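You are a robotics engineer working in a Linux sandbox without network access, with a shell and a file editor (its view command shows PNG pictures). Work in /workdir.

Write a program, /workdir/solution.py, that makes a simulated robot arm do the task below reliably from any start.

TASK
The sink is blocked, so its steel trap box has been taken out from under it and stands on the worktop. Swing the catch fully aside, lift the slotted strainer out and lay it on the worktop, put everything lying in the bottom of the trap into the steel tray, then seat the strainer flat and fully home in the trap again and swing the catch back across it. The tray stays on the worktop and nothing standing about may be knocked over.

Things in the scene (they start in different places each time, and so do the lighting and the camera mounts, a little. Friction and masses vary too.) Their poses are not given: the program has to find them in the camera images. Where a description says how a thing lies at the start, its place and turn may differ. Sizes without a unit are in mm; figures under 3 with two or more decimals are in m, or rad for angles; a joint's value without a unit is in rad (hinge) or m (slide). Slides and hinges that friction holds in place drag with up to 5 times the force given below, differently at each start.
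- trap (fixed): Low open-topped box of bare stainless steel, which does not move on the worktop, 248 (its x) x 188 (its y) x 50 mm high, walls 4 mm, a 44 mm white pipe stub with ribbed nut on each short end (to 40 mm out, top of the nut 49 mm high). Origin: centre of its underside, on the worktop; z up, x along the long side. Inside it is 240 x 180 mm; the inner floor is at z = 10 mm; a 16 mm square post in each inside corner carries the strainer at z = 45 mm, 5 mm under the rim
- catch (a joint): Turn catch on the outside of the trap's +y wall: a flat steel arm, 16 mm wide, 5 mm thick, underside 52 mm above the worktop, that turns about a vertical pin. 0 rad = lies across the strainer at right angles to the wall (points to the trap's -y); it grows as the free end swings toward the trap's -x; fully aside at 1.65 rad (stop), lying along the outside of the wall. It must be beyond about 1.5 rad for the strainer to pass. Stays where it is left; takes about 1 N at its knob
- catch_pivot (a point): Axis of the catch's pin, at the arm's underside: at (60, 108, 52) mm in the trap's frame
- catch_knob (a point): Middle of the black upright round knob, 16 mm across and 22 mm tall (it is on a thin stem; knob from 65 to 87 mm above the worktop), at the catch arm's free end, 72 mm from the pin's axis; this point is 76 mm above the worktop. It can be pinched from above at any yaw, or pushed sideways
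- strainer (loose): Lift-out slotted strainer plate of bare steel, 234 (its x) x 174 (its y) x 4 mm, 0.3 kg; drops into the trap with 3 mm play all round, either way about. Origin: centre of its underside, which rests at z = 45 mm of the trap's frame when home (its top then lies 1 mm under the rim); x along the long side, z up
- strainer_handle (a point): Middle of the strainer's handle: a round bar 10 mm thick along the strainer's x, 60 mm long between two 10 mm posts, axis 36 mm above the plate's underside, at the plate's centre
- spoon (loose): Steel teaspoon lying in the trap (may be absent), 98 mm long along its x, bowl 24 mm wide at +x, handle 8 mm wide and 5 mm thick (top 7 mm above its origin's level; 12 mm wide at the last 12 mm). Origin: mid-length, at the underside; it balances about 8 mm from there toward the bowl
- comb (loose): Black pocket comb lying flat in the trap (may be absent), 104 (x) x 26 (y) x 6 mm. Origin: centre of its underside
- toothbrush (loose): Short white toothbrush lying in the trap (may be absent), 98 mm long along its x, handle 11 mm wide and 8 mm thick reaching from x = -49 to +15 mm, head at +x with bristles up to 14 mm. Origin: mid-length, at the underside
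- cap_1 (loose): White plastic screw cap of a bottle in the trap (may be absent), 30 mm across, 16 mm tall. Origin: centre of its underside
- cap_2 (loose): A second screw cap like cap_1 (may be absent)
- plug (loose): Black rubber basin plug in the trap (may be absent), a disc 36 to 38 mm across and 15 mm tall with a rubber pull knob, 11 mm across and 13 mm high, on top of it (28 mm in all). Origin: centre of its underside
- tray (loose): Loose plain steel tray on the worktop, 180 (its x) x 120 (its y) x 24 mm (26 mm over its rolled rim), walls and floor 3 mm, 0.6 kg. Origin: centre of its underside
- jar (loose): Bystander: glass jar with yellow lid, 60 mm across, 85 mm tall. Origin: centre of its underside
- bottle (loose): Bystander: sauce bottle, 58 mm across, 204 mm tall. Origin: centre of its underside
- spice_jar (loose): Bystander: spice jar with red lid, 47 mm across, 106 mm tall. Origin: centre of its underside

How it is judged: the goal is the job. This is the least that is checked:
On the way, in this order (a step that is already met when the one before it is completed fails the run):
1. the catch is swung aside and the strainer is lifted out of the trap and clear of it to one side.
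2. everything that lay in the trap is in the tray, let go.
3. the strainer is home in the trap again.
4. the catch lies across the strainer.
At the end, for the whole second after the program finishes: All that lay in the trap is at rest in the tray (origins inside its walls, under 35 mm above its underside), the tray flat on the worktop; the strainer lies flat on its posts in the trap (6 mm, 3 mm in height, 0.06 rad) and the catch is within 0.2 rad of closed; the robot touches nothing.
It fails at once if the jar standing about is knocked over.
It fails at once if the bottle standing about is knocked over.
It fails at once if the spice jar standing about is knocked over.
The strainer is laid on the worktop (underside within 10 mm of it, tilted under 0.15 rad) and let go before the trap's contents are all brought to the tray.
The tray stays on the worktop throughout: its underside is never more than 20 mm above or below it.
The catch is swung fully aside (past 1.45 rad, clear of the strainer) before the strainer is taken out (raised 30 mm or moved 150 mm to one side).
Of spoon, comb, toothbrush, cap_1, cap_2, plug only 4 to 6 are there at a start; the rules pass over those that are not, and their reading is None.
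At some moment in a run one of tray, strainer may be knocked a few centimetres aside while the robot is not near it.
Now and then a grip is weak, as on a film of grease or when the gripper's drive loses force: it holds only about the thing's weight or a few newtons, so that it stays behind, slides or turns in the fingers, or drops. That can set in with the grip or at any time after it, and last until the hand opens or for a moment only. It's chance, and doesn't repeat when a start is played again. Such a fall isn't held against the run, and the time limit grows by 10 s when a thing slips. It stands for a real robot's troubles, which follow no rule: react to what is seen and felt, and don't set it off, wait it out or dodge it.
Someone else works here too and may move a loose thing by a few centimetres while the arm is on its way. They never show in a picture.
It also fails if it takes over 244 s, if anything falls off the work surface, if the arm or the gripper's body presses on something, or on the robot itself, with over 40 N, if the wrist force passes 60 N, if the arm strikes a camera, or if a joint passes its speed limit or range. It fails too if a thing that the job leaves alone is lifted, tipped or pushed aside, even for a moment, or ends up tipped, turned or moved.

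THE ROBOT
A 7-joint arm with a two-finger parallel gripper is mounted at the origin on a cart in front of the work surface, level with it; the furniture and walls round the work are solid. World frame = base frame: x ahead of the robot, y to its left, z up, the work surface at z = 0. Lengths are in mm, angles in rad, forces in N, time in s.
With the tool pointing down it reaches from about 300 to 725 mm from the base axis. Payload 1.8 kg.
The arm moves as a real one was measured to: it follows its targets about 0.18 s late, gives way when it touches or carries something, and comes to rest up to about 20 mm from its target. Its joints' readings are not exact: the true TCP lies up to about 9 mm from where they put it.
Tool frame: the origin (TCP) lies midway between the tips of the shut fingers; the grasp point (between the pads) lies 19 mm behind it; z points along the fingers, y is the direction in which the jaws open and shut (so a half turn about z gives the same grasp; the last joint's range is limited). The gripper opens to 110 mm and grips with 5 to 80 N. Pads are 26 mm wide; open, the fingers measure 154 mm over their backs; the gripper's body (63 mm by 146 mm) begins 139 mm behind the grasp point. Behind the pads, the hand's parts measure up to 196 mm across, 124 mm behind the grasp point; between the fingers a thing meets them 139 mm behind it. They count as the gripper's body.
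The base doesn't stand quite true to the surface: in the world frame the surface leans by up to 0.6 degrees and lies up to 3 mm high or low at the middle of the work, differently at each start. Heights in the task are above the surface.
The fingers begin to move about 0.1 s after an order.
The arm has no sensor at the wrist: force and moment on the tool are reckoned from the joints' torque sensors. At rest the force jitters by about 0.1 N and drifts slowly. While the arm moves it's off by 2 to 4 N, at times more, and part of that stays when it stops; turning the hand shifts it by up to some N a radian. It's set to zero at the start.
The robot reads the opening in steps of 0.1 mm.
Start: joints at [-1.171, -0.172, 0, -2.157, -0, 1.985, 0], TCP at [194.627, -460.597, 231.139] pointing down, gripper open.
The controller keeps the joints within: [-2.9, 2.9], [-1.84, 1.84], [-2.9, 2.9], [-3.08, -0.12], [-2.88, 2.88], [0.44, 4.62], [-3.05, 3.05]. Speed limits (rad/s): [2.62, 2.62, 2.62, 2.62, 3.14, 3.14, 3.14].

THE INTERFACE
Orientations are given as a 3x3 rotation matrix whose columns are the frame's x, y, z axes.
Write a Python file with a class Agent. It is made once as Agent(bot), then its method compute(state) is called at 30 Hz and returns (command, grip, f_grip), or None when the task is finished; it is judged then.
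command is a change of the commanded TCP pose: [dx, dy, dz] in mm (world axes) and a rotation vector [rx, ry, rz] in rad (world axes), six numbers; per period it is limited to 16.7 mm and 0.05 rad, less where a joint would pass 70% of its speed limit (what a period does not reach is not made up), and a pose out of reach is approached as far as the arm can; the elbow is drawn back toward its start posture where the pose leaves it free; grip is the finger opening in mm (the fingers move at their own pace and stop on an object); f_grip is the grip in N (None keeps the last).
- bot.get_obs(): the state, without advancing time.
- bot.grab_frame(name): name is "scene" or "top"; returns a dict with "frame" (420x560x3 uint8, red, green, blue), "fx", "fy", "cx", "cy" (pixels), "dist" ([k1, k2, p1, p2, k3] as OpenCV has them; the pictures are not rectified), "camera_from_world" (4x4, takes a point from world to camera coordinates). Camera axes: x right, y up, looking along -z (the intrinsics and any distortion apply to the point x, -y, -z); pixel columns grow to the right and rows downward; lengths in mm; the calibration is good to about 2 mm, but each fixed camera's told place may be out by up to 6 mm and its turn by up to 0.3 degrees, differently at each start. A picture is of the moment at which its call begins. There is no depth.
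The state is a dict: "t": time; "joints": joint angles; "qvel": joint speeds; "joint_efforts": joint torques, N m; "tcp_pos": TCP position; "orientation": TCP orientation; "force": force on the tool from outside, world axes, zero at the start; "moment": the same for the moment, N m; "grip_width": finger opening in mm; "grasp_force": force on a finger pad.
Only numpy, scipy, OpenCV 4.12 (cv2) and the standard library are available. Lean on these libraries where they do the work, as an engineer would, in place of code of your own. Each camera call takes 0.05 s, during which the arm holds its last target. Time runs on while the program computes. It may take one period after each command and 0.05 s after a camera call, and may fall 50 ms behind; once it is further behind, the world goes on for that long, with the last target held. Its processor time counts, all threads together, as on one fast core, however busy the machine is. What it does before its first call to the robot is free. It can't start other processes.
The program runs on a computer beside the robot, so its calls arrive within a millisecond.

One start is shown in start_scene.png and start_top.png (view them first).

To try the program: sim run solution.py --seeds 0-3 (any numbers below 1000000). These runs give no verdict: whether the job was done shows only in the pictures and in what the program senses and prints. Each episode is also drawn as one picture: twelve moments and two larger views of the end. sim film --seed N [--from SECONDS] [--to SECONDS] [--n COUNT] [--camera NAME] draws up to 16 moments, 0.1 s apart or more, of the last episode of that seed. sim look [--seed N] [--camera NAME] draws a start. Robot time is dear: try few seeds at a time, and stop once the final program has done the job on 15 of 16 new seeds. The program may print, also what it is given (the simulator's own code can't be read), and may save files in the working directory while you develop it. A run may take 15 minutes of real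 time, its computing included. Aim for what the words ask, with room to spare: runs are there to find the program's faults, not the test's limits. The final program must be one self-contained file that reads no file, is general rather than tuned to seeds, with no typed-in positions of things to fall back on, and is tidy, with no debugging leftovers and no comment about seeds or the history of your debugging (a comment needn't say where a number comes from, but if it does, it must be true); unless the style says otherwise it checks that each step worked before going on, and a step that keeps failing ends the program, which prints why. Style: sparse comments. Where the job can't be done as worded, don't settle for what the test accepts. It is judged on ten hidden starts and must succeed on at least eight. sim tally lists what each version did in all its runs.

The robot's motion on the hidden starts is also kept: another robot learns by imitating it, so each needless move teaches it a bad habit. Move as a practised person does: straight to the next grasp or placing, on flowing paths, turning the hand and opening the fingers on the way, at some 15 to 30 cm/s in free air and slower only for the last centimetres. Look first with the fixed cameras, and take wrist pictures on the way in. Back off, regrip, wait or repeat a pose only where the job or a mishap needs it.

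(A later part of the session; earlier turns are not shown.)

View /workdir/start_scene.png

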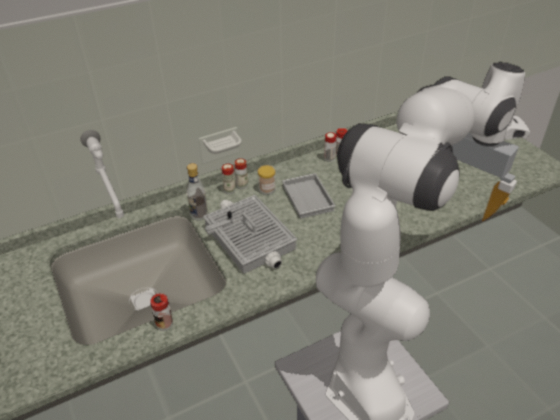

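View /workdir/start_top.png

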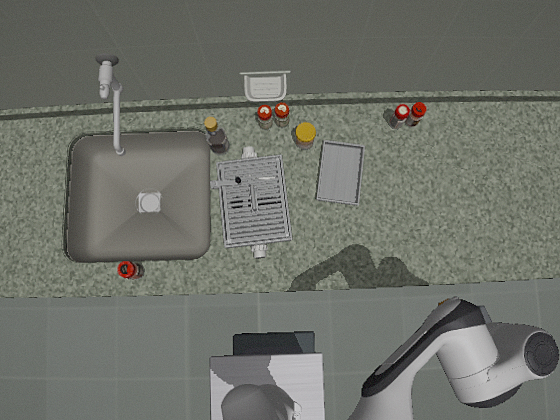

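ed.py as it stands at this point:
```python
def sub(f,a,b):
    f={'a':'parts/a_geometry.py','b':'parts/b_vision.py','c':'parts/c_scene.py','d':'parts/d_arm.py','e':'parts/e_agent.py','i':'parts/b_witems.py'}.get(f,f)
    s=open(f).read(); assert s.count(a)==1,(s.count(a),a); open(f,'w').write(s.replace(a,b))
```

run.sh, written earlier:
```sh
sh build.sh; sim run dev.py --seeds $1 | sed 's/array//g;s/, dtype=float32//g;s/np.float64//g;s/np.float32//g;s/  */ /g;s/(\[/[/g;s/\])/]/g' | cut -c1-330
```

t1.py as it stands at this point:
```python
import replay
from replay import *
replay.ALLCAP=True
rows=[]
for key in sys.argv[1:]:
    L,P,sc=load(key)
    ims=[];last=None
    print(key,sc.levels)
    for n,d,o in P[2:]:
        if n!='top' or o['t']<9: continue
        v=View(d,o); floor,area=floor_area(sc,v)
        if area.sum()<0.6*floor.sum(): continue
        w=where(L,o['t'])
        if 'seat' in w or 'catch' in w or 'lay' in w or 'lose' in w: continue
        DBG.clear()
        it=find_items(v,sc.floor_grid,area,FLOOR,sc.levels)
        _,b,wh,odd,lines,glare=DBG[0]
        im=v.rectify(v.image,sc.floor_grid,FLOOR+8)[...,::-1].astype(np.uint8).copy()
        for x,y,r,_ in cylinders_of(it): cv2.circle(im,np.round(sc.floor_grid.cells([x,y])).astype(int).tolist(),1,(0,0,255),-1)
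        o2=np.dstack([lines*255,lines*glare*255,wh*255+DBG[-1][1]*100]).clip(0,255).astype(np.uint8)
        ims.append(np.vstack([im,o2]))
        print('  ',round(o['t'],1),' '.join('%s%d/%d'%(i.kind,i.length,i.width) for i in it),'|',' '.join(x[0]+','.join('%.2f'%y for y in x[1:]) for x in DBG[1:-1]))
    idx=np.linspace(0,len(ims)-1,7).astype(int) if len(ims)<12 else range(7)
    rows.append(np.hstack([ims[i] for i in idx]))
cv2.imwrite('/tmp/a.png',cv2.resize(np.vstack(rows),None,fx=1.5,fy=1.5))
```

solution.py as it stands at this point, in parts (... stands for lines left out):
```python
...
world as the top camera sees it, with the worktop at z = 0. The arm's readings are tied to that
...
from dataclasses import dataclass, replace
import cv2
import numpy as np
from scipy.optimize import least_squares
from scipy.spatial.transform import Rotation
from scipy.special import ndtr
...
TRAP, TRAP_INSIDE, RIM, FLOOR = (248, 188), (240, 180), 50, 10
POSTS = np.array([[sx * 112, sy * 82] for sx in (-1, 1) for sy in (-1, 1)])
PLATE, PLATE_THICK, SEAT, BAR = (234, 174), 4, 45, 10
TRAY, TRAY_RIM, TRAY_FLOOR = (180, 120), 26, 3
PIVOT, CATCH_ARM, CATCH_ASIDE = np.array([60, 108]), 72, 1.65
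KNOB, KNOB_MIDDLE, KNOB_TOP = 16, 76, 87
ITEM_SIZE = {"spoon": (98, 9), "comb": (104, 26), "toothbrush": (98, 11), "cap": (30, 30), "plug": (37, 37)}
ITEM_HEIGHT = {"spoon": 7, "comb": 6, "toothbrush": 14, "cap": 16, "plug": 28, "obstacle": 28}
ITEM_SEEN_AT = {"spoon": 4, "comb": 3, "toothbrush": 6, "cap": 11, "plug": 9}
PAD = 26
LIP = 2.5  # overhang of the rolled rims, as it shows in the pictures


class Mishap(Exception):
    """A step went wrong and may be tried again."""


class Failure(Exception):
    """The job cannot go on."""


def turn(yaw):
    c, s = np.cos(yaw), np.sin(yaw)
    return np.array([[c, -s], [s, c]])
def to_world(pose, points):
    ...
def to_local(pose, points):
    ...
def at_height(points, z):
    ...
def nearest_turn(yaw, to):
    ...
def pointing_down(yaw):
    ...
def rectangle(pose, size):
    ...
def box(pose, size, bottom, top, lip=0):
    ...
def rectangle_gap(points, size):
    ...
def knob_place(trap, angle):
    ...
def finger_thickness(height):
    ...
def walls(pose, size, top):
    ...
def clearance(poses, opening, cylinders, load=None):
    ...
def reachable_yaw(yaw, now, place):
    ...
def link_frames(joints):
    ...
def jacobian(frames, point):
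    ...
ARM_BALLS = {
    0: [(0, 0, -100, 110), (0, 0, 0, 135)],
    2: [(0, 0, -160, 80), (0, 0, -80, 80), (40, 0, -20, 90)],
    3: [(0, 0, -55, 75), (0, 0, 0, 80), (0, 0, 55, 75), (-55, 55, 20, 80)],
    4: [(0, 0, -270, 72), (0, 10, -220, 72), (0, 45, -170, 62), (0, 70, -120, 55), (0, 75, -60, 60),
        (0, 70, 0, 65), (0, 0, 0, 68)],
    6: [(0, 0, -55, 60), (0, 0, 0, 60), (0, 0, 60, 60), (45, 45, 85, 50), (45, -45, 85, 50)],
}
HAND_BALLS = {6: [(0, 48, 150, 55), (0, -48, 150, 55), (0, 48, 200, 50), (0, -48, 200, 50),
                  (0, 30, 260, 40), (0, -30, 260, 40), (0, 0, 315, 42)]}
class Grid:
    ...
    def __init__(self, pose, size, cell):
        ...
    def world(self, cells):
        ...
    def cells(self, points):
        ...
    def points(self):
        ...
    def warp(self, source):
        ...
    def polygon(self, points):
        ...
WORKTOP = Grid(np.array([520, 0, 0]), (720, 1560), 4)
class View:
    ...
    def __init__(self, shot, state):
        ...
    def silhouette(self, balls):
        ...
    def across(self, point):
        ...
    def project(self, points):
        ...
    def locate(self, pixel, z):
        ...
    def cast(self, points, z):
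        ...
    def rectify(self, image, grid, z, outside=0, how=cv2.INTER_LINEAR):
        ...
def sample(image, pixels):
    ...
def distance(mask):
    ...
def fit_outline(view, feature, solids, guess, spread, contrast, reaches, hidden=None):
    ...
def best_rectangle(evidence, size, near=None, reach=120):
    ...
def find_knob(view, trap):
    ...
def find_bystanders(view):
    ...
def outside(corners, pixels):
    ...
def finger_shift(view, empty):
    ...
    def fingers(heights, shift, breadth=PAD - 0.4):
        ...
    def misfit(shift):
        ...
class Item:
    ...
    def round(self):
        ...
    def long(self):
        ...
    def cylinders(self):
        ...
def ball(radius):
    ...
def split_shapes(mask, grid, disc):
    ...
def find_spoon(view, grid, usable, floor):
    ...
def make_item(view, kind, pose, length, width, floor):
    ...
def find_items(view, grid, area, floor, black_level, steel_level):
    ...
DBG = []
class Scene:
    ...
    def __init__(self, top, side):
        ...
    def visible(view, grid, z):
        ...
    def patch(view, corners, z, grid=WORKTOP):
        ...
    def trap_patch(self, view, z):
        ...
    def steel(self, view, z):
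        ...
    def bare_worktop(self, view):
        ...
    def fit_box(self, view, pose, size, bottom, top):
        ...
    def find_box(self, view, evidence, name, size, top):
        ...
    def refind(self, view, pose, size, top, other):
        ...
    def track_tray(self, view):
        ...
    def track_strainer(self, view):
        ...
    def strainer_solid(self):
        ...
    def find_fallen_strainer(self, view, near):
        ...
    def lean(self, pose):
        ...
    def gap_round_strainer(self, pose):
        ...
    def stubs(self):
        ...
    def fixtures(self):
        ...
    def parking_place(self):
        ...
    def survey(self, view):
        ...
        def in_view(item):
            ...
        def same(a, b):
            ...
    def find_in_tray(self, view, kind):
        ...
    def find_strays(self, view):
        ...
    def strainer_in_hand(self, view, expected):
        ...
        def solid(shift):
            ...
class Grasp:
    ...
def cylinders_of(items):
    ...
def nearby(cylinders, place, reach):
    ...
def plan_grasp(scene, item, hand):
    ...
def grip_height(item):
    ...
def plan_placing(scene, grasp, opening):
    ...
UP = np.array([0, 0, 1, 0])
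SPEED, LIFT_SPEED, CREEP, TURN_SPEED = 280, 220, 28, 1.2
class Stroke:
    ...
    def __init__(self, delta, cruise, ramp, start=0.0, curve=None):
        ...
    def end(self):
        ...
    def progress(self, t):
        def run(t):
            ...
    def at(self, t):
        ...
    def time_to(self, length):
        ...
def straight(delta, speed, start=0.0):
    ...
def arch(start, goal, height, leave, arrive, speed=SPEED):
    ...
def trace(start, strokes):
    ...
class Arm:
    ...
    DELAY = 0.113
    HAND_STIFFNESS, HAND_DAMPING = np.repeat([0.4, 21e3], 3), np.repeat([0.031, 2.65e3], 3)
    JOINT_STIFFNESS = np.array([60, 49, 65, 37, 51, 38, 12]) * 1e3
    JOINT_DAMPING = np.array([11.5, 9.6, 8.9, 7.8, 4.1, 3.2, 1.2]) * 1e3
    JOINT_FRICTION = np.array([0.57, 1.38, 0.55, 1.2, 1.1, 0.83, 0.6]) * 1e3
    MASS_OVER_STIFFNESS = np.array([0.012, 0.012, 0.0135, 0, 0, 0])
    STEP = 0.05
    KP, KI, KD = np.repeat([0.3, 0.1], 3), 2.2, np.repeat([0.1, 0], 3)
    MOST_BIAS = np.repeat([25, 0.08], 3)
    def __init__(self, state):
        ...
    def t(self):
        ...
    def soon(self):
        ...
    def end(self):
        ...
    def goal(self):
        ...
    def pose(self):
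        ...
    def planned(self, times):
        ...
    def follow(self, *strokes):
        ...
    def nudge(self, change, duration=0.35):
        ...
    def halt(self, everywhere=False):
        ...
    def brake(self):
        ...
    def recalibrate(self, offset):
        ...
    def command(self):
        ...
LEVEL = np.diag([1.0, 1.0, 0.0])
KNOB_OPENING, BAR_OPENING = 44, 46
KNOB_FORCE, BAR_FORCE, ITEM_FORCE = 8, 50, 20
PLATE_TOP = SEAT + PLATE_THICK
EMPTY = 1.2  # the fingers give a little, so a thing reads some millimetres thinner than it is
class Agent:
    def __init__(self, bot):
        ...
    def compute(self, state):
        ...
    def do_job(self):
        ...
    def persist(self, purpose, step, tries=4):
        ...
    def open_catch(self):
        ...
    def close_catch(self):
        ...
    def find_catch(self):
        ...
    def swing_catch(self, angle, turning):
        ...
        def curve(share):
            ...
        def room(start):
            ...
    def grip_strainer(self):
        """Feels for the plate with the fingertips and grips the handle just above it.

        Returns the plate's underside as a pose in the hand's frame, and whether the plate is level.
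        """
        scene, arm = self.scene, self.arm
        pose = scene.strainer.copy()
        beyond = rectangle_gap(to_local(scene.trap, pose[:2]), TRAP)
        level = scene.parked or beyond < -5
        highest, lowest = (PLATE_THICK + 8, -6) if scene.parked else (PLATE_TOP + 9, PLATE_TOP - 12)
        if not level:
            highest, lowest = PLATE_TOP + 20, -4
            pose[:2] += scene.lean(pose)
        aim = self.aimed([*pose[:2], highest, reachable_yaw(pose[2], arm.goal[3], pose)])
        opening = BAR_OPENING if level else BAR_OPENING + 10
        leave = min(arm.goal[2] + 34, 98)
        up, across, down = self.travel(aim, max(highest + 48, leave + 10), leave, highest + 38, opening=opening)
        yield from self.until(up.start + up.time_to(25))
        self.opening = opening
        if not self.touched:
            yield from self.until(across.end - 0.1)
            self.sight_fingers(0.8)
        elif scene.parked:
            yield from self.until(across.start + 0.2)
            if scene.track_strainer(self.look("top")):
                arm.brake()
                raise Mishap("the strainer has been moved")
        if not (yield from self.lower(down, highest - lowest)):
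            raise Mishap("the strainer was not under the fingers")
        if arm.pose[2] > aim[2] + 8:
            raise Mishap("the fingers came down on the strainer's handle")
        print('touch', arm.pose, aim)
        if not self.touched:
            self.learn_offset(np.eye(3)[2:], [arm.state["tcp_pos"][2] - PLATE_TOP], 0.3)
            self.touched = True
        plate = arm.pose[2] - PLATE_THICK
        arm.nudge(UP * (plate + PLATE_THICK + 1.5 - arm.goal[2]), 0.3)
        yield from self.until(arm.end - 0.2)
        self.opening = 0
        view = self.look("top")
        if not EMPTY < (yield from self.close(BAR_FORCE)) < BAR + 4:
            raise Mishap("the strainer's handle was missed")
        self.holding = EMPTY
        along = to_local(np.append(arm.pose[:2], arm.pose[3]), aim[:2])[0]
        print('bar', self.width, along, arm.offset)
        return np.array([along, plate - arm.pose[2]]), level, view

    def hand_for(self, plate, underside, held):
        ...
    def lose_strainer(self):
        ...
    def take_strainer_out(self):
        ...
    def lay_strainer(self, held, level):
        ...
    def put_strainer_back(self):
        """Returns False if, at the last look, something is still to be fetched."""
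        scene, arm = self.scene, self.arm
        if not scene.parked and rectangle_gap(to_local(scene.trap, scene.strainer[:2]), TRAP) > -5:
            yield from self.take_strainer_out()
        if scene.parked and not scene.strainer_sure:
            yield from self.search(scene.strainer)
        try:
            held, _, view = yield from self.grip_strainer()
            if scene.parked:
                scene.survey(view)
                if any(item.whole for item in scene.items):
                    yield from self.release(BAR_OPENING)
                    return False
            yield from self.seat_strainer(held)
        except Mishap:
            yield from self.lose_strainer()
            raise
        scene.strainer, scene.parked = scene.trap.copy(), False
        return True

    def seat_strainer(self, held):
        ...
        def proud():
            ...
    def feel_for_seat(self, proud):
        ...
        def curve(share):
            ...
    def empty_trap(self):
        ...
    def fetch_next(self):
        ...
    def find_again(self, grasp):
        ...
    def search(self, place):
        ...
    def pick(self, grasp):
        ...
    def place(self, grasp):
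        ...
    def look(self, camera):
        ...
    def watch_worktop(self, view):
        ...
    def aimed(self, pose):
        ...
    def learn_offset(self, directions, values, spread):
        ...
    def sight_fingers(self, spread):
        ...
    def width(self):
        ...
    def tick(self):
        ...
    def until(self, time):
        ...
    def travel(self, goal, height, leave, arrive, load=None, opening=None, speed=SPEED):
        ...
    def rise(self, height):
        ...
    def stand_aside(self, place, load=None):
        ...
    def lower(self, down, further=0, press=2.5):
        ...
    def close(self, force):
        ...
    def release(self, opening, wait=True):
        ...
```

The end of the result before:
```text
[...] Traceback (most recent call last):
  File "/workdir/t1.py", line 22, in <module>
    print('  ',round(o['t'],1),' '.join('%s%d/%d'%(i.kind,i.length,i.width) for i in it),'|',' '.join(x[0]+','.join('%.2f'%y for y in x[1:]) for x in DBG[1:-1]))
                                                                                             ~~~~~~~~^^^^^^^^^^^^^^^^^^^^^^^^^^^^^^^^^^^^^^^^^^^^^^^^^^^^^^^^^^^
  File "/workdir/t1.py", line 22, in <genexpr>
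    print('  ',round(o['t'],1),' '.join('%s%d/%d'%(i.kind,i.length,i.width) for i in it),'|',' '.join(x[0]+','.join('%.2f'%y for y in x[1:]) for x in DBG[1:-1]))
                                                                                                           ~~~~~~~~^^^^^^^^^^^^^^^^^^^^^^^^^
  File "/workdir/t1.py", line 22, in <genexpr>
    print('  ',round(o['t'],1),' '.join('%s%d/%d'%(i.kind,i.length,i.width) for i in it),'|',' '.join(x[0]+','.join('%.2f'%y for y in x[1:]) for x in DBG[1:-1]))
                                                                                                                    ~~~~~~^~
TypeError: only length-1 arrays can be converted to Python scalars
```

```bash
cd /workdir; python - <<'E'
from ed import sub
sub('a','''class Failure(Exception):''','''class Moved(Mishap):
    """The thing that the hand was making for has been moved."""


class Failure(Exception):''')
sub('e','raise Mishap("the strainer has been moved")','raise Moved("the strainer has been moved")')
sub('e','''            yield from self.seat_strainer(held)
        except Mishap:''','''            yield from self.seat_strainer(held)
        except Moved:
            raise
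        except Mishap:''')
sub('t1.py','for x in DBG[1:-1]))','for x in DBG if x[0] in ("cap","spoon")))')
sub('t1.py','DBG[-1][1]*100','[x for x in DBG if x[0]=="o"][0][1]*100')
E
python t1.py 191857 190734 191548 195166 | cut -d'|' -f1 | awk '{printf "%s;", $0} /Levels/{print ""}' | sed 's/Levels([^;]*//g;s/  */ /g'; echo; sh run.sh 15,6,24,25
```

```text
191857 ;
 15.6 comb104/26 cap30/30 cap30/30 toothbrush66/9 spoon98/9 ; 24.4 comb84/21 cap30/30 spoon98/9 ; 29.0 comb104/26 spoon98/9 ; 34.0 spoon98/9 ; 39.0 ; 39.6 ; 41.5 ;190734 ;
 15.4 comb104/26 cap30/30 toothbrush98/11 spoon98/9 ; 20.5 comb104/26 cap30/30 spoon98/9 ; 26.0 cap30/30 spoon98/9 ; 31.3 cap30/30 ; 37.1 ; 37.7 ; 39.3 ;191548 ;
 17.1 cap30/30 cap30/30 spoon98/9 ; 21.9 cap30/30 spoon98/9 ; 27.4 cap30/30 ; 32.5 ; 33.1 ; 35.0 ;195166 ;
 19.6 comb104/26 cap30/30 toothbrush98/11 ; 24.3 comb77/22 toothbrush98/11 ; 28.8 comb104/26 ; 33.5 ; 34.1 ; 35.8 ;
seed 15: ran (40.44 s, 0.12 s of it while the program computed)
 peaks (forces smoothed over 0.04 s; joint_speed as a share of its limit): {'wrist_N': 10.73, 'joint_speed': 0.49}; upsets: ['strainer knocked at 30.6 s']
 printed:
 knob 13.818 [ -4.57 113.07] 1.6491642828126853 [ 0.43 -3.19 0.18 0. ]
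 touch [506.01 -43.19 49.13 -0.18] [505.38 -44.58 58. -0.18]
 bar 6.063000000000001 -0.9529048466484391 [ 1.43 -4.54 0.32 0. ]
 laid -2.1190634848101895
 items 11.575 [('plug', 37, 37, True, [-63., 52.]), ('comb', 104, 26, True, [ 64., -30.]), ('cap', 30, 30, True, [ 3., 52.]), ('toothbrush', 98, 11, True, [-64., -30.])] [('cap', [1. , 0.52]), ('spoon', [0.46, 1.51])] True 0.99
 grasp plug [452.3 17.6 14. -1.37] 55 5.6
 down [-2.62 -1.1 0.44 0. ]
 width 32.994 19.99646696029231
 strainer moved [ 486.18 -553.69 -0.18] True
 stretch [ 481.67 -560.82 -0.18] [ 486.18 -553.69 -0.18]
 placed [50. 0. 8.5 -2.75] -0.9057881076271475
 items 17.525 [('comb', 104, 26, True, [ 64., -30.]), ('toothbrush', 98, 11, True, [-64., -30.]), ('cap', 30, 30, True, [ 3., 52.])] [('cap', [1. , 0.28])] True 0.99
 grasp cap [517.96 5.49 14. -1.96] 48 15.9
 down [-2.34 -1.16 -0.84 -0. ]
 width 26.649 19.988802617881447
 placed [ 50. -35. 8.5 -1.57] -0.7130793325756555
 items 22.6083 [('comb', 104, 26, True, [ 65., -30.]), ('cap', 53, 11, True, [-66., -51.])] [('cap', [0.48]), ('spoon', [0.46, 0.63])] True 0.99
 grasp comb [564.27 -86.4 10. -1.78] 40 7.3
 down [-2.09 -3.8 0.55 0.01]
 width 23.547 20.048625242197886
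 placed [-24. 0. 4.5 -3.14] -0.19714768738893085
 items 27.1917 [('cap', 44, 11, True, [-66., -57.])] [('cap', [0.45]), ('spoon', [0.47, 0.72])] True 0.99
 grasp cap [429.69 -88.61 14. -1.82] 28.96117624686411 5.5
 down [-2.12 -0.64 0.12 -0. ]
 width 8.601 19.97735023498535
 placed [50. 35. 8.5 -2.75] 7.12914698075774
 items 31.7417 [] [('cap', [0.08])] True 0.99
 strainer moved [ 550.35 -589.91 -0.17] True
 32.3 s, while trying to seat the strainer: the strainer has been moved
 33.6 s, while trying to seat the strainer: the hand was held up
 33.9 s, while trying to seat the strainer: the hand was held up
 34.8 s, while trying to seat the strainer: the hand was held up
 touch [ 548.13 -595.09 2.06 -3.39] [ 547.45 -596.99 9.86 -3.31]
 bar 6.063000000000001 -5.225846538653769 [ 1.43 -4.54 0.32 0. ]
 38.2 s, while trying to seat the strainer: the hand was held up
 39.1 s, while trying to seat the strainer: the hand was held up
 Stopped: could not seat the strainer: the hand was held up
 log 192665
seed 6: ran (64.14 s, 0.42 s of it while the program computed)
 peaks (forces smoothed over 0.04 s; joint_speed as a share of its limit): {'wrist_N': 10.58, 'joint_speed': 0.48}; upsets: ['tray knocked at 19.1 s']
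 printed:
 knob 13.818 [-18.32 112.41] 1.6270660335704794 [ 9.65 -3.08 1.03 0. ]
 touch [567.22 45.29 54.53 -0.05] [568.65 43.25 58. -0.05]
 bar 6.063000000000001 -1.4186715744398437 [ 6.56 -0.74 6.37 0. ]
 laid 0.6049338990673201
 items 11.85 [('plug', 37, 37, True, [-70., 51.]), ('comb', 104, 26, True, [ 65., -28.]), ('cap', 30, 30, True, [ 2., 51.]), ('cap', 30, 30, True, [68., 54.]), ('spoon', 98, 9, True, [ 4., -32.]), ('toothbrush', 98, 11, True, [-76., -31.])] [('cap', [1. , 1. , 0.61]), ('spoon', [0.99, 2.1 ])] True 0.99
 grasp plug [501.45 97.07 14. -1.57] 47 4.2
 down [-2.43 -2.31 -0.6 0. ]
 width 32.994 19.9970624857815
 strainer moved [ 499.34 -506.31 -0.24] True
 stretch [ 491.87 -508.15 -0.24] [ 499.34 -506.31 -0.24]
 placed [50. 0. 8.5 -3.53] -1.2131293846801414
 items 17.9 [('comb', 104, 26, True, [ 65., -28.]), ('cap', 30, 30, True, [ 2., 52.]), ('cap', 30, 30, True, [68., 54.]), ('spoon', 98, 9, True, [ 4., -32.]), ('toothbrush', 98, 11, True, [-76., -31.])] [('cap', [0.99, 1. , 0.6 ]), ('spoon', [0.99, 2.1 ])] True 0.99
 grasp cap [573.12 94.64 14. -1.37] 48 12.0
 down [-1.84 -1.39 -0.27 0. ]
 width 26.649 19.999835898634046
 tray moved [ 610.56 -123.16 3.22] True
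 23.2 s, while trying to bring a thing to the tray: it slipped out of the fingers
 items 23.25 [('comb', 104, 26, True, [ 65., -28.]), ('cap', 30, 30, True, [ 3., 50.]), ('cap', 30, 30, True, [68., 54.]), ('spoon', 98, 9, True, [ 4., -33.]), ('toothbrush', 98, 11, True, [-76., -31.])] [('cap', [0.97, 1. , 0.61]), ('spoon', [0.95, 2.11])] True 0.99
 grasp cap [573.91 93.46 14. -1.37] 48 11.7
 down [-0.28 -0.52 -0.46 -0. ]
 width 25.098000000000003 20.00046454835683
 28.5 s, while trying to bring a thing to the tray: it slipped out of the fingers
 items 28.475 [('comb', 104, 26, True, [ 65., -28.]), ('cap', 30, 30, True, [ 4., 51.]), ('cap', 30, 30, True, [68., 54.]), ('spoon', 98, 9, True, [ 4., -32.]), ('toothbrush', 98, 11, True, [-76., -31.])] [('cap', [1. , 1. , 0.65]), ('spoon', [0.99, 2.09])] True 0.99
 grasp cap [575.11 93.64 14. -1.37] 48 10.5
 down [-0.26 -0.5 -0.43 -0. ]
 width 25.098000000000003 20.00032827956602
 placed [ 50. -35. 8.5 -4.71] 10.539901127060899
 items 32.7417 [('comb', 104, 26, True, [ 65., -28.]), ('cap', 30, 30, True, [68., 54.]), ('spoon', 98, 9, True, [ 4., -32.]), ('toothbrush', 98, 11, True, [-76., -31.])] [('cap', [0.99, 0.28]), ('spoon', [0.46, 0.53])] True 0.99
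 grasp comb [630.1 2.57 10. -1.8 ] 44 6.8
 down [-0.5 -0.45 -0.56 0. ]
 width 21.855000000000004 19.99872364103794
 placed [-34. -0. 4.5 -3.14] -0.537150580027645
 items 37.2583 [('spoon', 98, 9, True, [ 4., -32.]), ('toothbrush', 98, 11, True, [-76., -31.]), ('cap', 30, 30, True, [68., 54.])] [('cap', [1. , 0.15])] True 0.99
 grasp cap [639.48 93.95 14. 1.18] 48 5.5
 down [-1.67 -0.4 -0.46 -0.01]
 width 25.239 19.99759121972602
 placed [50. 35. 8.5 -1.57] -1.4625182586665781
 items 41.675 [('spoon', 98, 9, True, [ 4., -32.]), ('toothbrush', 98, 11, True, [-76., -31.])] [('cap', [0.27]), ('spoon', [0.98, 1.02])] True 0.99
 grasp spoon [572.9 16.19 10. 1.32] 27 33.7
 down [-1.56 -0.49 -1.34 0. ]
 width 3.5250000000000004 20.080577513235767
 placed [-29. -31. 4.5 -3.14] -0.8116288023452016
 items 45.925 [('toothbrush', 98, 11, True, [-76., -31.])] [] True 0.99
 grasp toothbrush [491.35 15.37 10. 1.58] 25 4.3
 down [-1.89 0.23 -1.5 -0. ]
 width 7.755000000000001 20.595034978177864
 placed [-24. 31. 4.5 -3.14] -0.7282522084782626
 items 50.975 [] [('cap', [0.05])] True 0.99
 touch [ 492.62 -507.21 4.39 -0.24] [ 491.87 -508.2 12.58 -0.24]
 bar 2.8200000000000003 -1.429814313552498 [ 6.56 -0.74 6.37 0. ]
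 inhand ([ 0.23, 0.09, -0.09], [3.65, 1.48, 2.92], (0.0547945205479452)) [567.58 30.4 98.78 -0.05]
 seat -0.3466216855021642 [ 1.76 -0.76]
 knob 13.536000000000001 [60.06 35.77] -0.0008604171142445682 [ 6.56 -0.74 6.37 0. ]
 log 198313
seed 24: ran (34.98 s, 0.12 s of it while the program computed)
 peaks (forces smoothed over 0.04 s; joint_speed as a share of its limit): {'wrist_N': 13.51, 'joint_speed': 0.51}; upsets: ['tray was moved 35 mm at 10.5 s', 'tray knocked at 26.7 s']
 printed:
 3.9 s, while trying to open the catch: the fingers came down on the catch
 knob 13.818 [-11.63 114.99] 1.6680116498665412 [ 8.9 -16.16 1.68 0. ]
 touch [580.09 -92.15 51.72 0. ] [579.9 -92.27 58. 0.01]
 bar 6.063000000000001 -1.3804980291512254 [ 7.98 -15.1 4.3 0. ]
 laid -3.1801408498478176
 items 13.3917 [('plug', 37, 37, True, [-67., 53.]), ('comb', 104, 26, True, [-70., -28.]), ('cap', 30, 30, True, [ 4., 53.]), ('spoon', 98, 9, True, [ 69., -33.])] [('cap', [0.99, 0.78]), ('spoon', [0.98, 2.03])] True 0.98
 grasp plug [512.21 -40.21 14. 1.57] 51 4.7
 down [-2.69 -0.85 -0.94 -0.01]
 width 32.994 19.995149821043015
 tray moved [ 523.18 -441.22 0.03] True
 stretch [ 467.49 -610.81 0.01] [ 473.77 -605.99 0.01]
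 placed [50. 0. 8.5 0.39] -0.9472399877923801
 items 19.5083 [('comb', 104, 26, True, [-71., -28.]), ('cap', 30, 30, True, [ 4., 53.]), ('spoon', 98, 9, True, [ 69., -33.])] [('cap', [0.98, 0.78]), ('spoon', [0.98, 2.02])] True 0.98
 grasp cap [583.36 -39.44 14. 1.37] 48 15.2
 down [-2.42 -0.97 0.16 -0. ]
 width 26.649 19.98941347002983
 placed [ 50. -35. 8.5 1.57] -0.66027281761325
 items 25.0917 [('comb', 104, 26, True, [-70., -28.]), ('spoon', 98, 9, True, [ 69., -33.])] [('cap', [0.78]), ('spoon', [0.98, 2. ])] True 0.98
 grasp spoon [ 647.71 -120.2 10. 1.77] 27 10.5
 down [-1.46 -0.55 0.67 -0. ]
 width 5.4990000000000006 20.26002483900811
 tray moved [ 487.35 -695.55 -0.26] True
 strainer moved [ 536.14 -600.94 1.19] False
 tray moved [ 442.7 -683.83 -0.25] True
 30.7 s, while trying to bring a thing to the tray: the hand was held up
 items 30.7083 [('comb', 104, 26, True, [-70., -28.])] [] True 0.98
 grasp comb [514.79 -91.67 10. 1.4 ] 40 6.8
 30.9 s, while trying to bring a thing to the tray: the hand was held up
 items 30.9417 [] [] True 0.98
 31.7 s, while trying to seat the strainer: the hand was held up
 31.9 s, while trying to seat the strainer: the hand was held up
 32.4 s, while trying to seat the strainer: the hand was held up
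 32.9 s, while trying to seat the strainer: the hand was held up
 33.1 s, while trying to seat the strainer: the hand was held up
 33.7 s, while trying to seat the strainer: the hand was held up
 Stopped: could not seat the strainer: the hand was held up
 log 189697
seed 25: ran (43.28 s, 0.23 s of it while the program computed)
 peaks (forces smoothed over 0.04 s; joint_speed as a share of its limit): {'wrist_N': 10.91, 'joint_speed': 0.45}
 printed:
 knob 13.818 [-12.15 115.43] 1.6733867880563604 [ 8.62 -6.06 1.15 0. ]
 touch [ 560.56 -131.09 52.52 -0.05] [ 560.93 -131.52 58. -0.05]
 bar 6.063000000000001 -1.4552110439315749 [ 7.72 -4.9 4.53 0. ]
 laid 3.288191857777541
 items 11.175 [('plug', 37, 37, True, [-69., 52.]), ('comb', 104, 26, True, [-75., -30.]), ('cap', 30, 30, True, [-0., 51.]), ('toothbrush', 98, 11, True, [ 3., -33.])] [('spoon', [0.38, 0.66])] True 0.82
 grasp plug [494.4 -76.31 14. -1.57] 47 4.7
 down [-1.93 -2.22 0.12 0. ]
 width 32.994 20.00007390975952
 stretch [ 471.78 -567.83 -0.05] [ 477.37 -567.16 -0.05]
 placed [50. 0. 8.5 -2.75] -1.117372717131838
 items 16.5583 [('comb', 104, 26, True, [-75., -30.]), ('toothbrush', 98, 11, True, [ 3., -33.]), ('cap', 30, 30, True, [-0., 52.])] [] True 0.82
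 grasp cap [563.17 -80.02 14. -1.96] 48 10.2
 down [-2.22 -0.61 -0.69 -0. ]
 width 26.649 19.99468971043825
 placed [50. 35. 8.5 -1.57] -0.8677003273734059
 items 21.075 [('comb', 104, 26, True, [-75., -30.]), ('toothbrush', 98, 11, True, [ 3., -33.])] [] True 0.82
 grasp toothbrush [ 561.82 -164.74 10. -1.67] 29 26.7
 down [-1.53 0.08 -0.47 0. ]
 width 8.742 20.30884530453477
 placed [-24. -31. 4.5 -3.14] -0.5737390105200308
 items 25.4583 [('comb', 104, 26, True, [-75., -30.])] [] True 0.82
 grasp comb [ 484.34 -158.03 10. -1.58] 40 2.0
 down [-0.22 -0.2 -0.73 -0. ]
 width 23.547 20.404576579167042
 placed [-24. 0. 4.5 -3.14] -0.745282791952457
 items 30.575 [] [('spoon', [0.32, 0.48])] True 0.82
 touch [ 472.26 -565.97 7.23 -3.19] [ 471.79 -567.82 15.12 -3.19]
 bar 6.063000000000001 1.013666202624789 [ 7.72 -4.9 4.53 0. ]
 inhand ([ 3.05, 0.75, -1.64], [3.24, 1.18, 2.17], (0.14184397163120568)) [ 559.83 -138.81 105.36 -0.07]
 seat 2.2665282695903954 [-2.36 -0.16]
 knob 13.818 [63.14 32.9 ] -0.04182257143742305 [ 7.72 -4.9 4.53 0. ]
 log 190789
seed 6 drawn, picture: /workdir/pics/film_47_6.png
seed 15 drawn, picture: /workdir/pics/film_47_15.png
seed 24 drawn, picture: /workdir/pics/film_47_24.png
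seed 25 drawn, picture: /workdir/pics/film_47_25.png
4 run
```

View /workdir/pics/film_47_24.png

View /workdir/pics/film_47_6.png

View /workdir/pics/film_47_15.png

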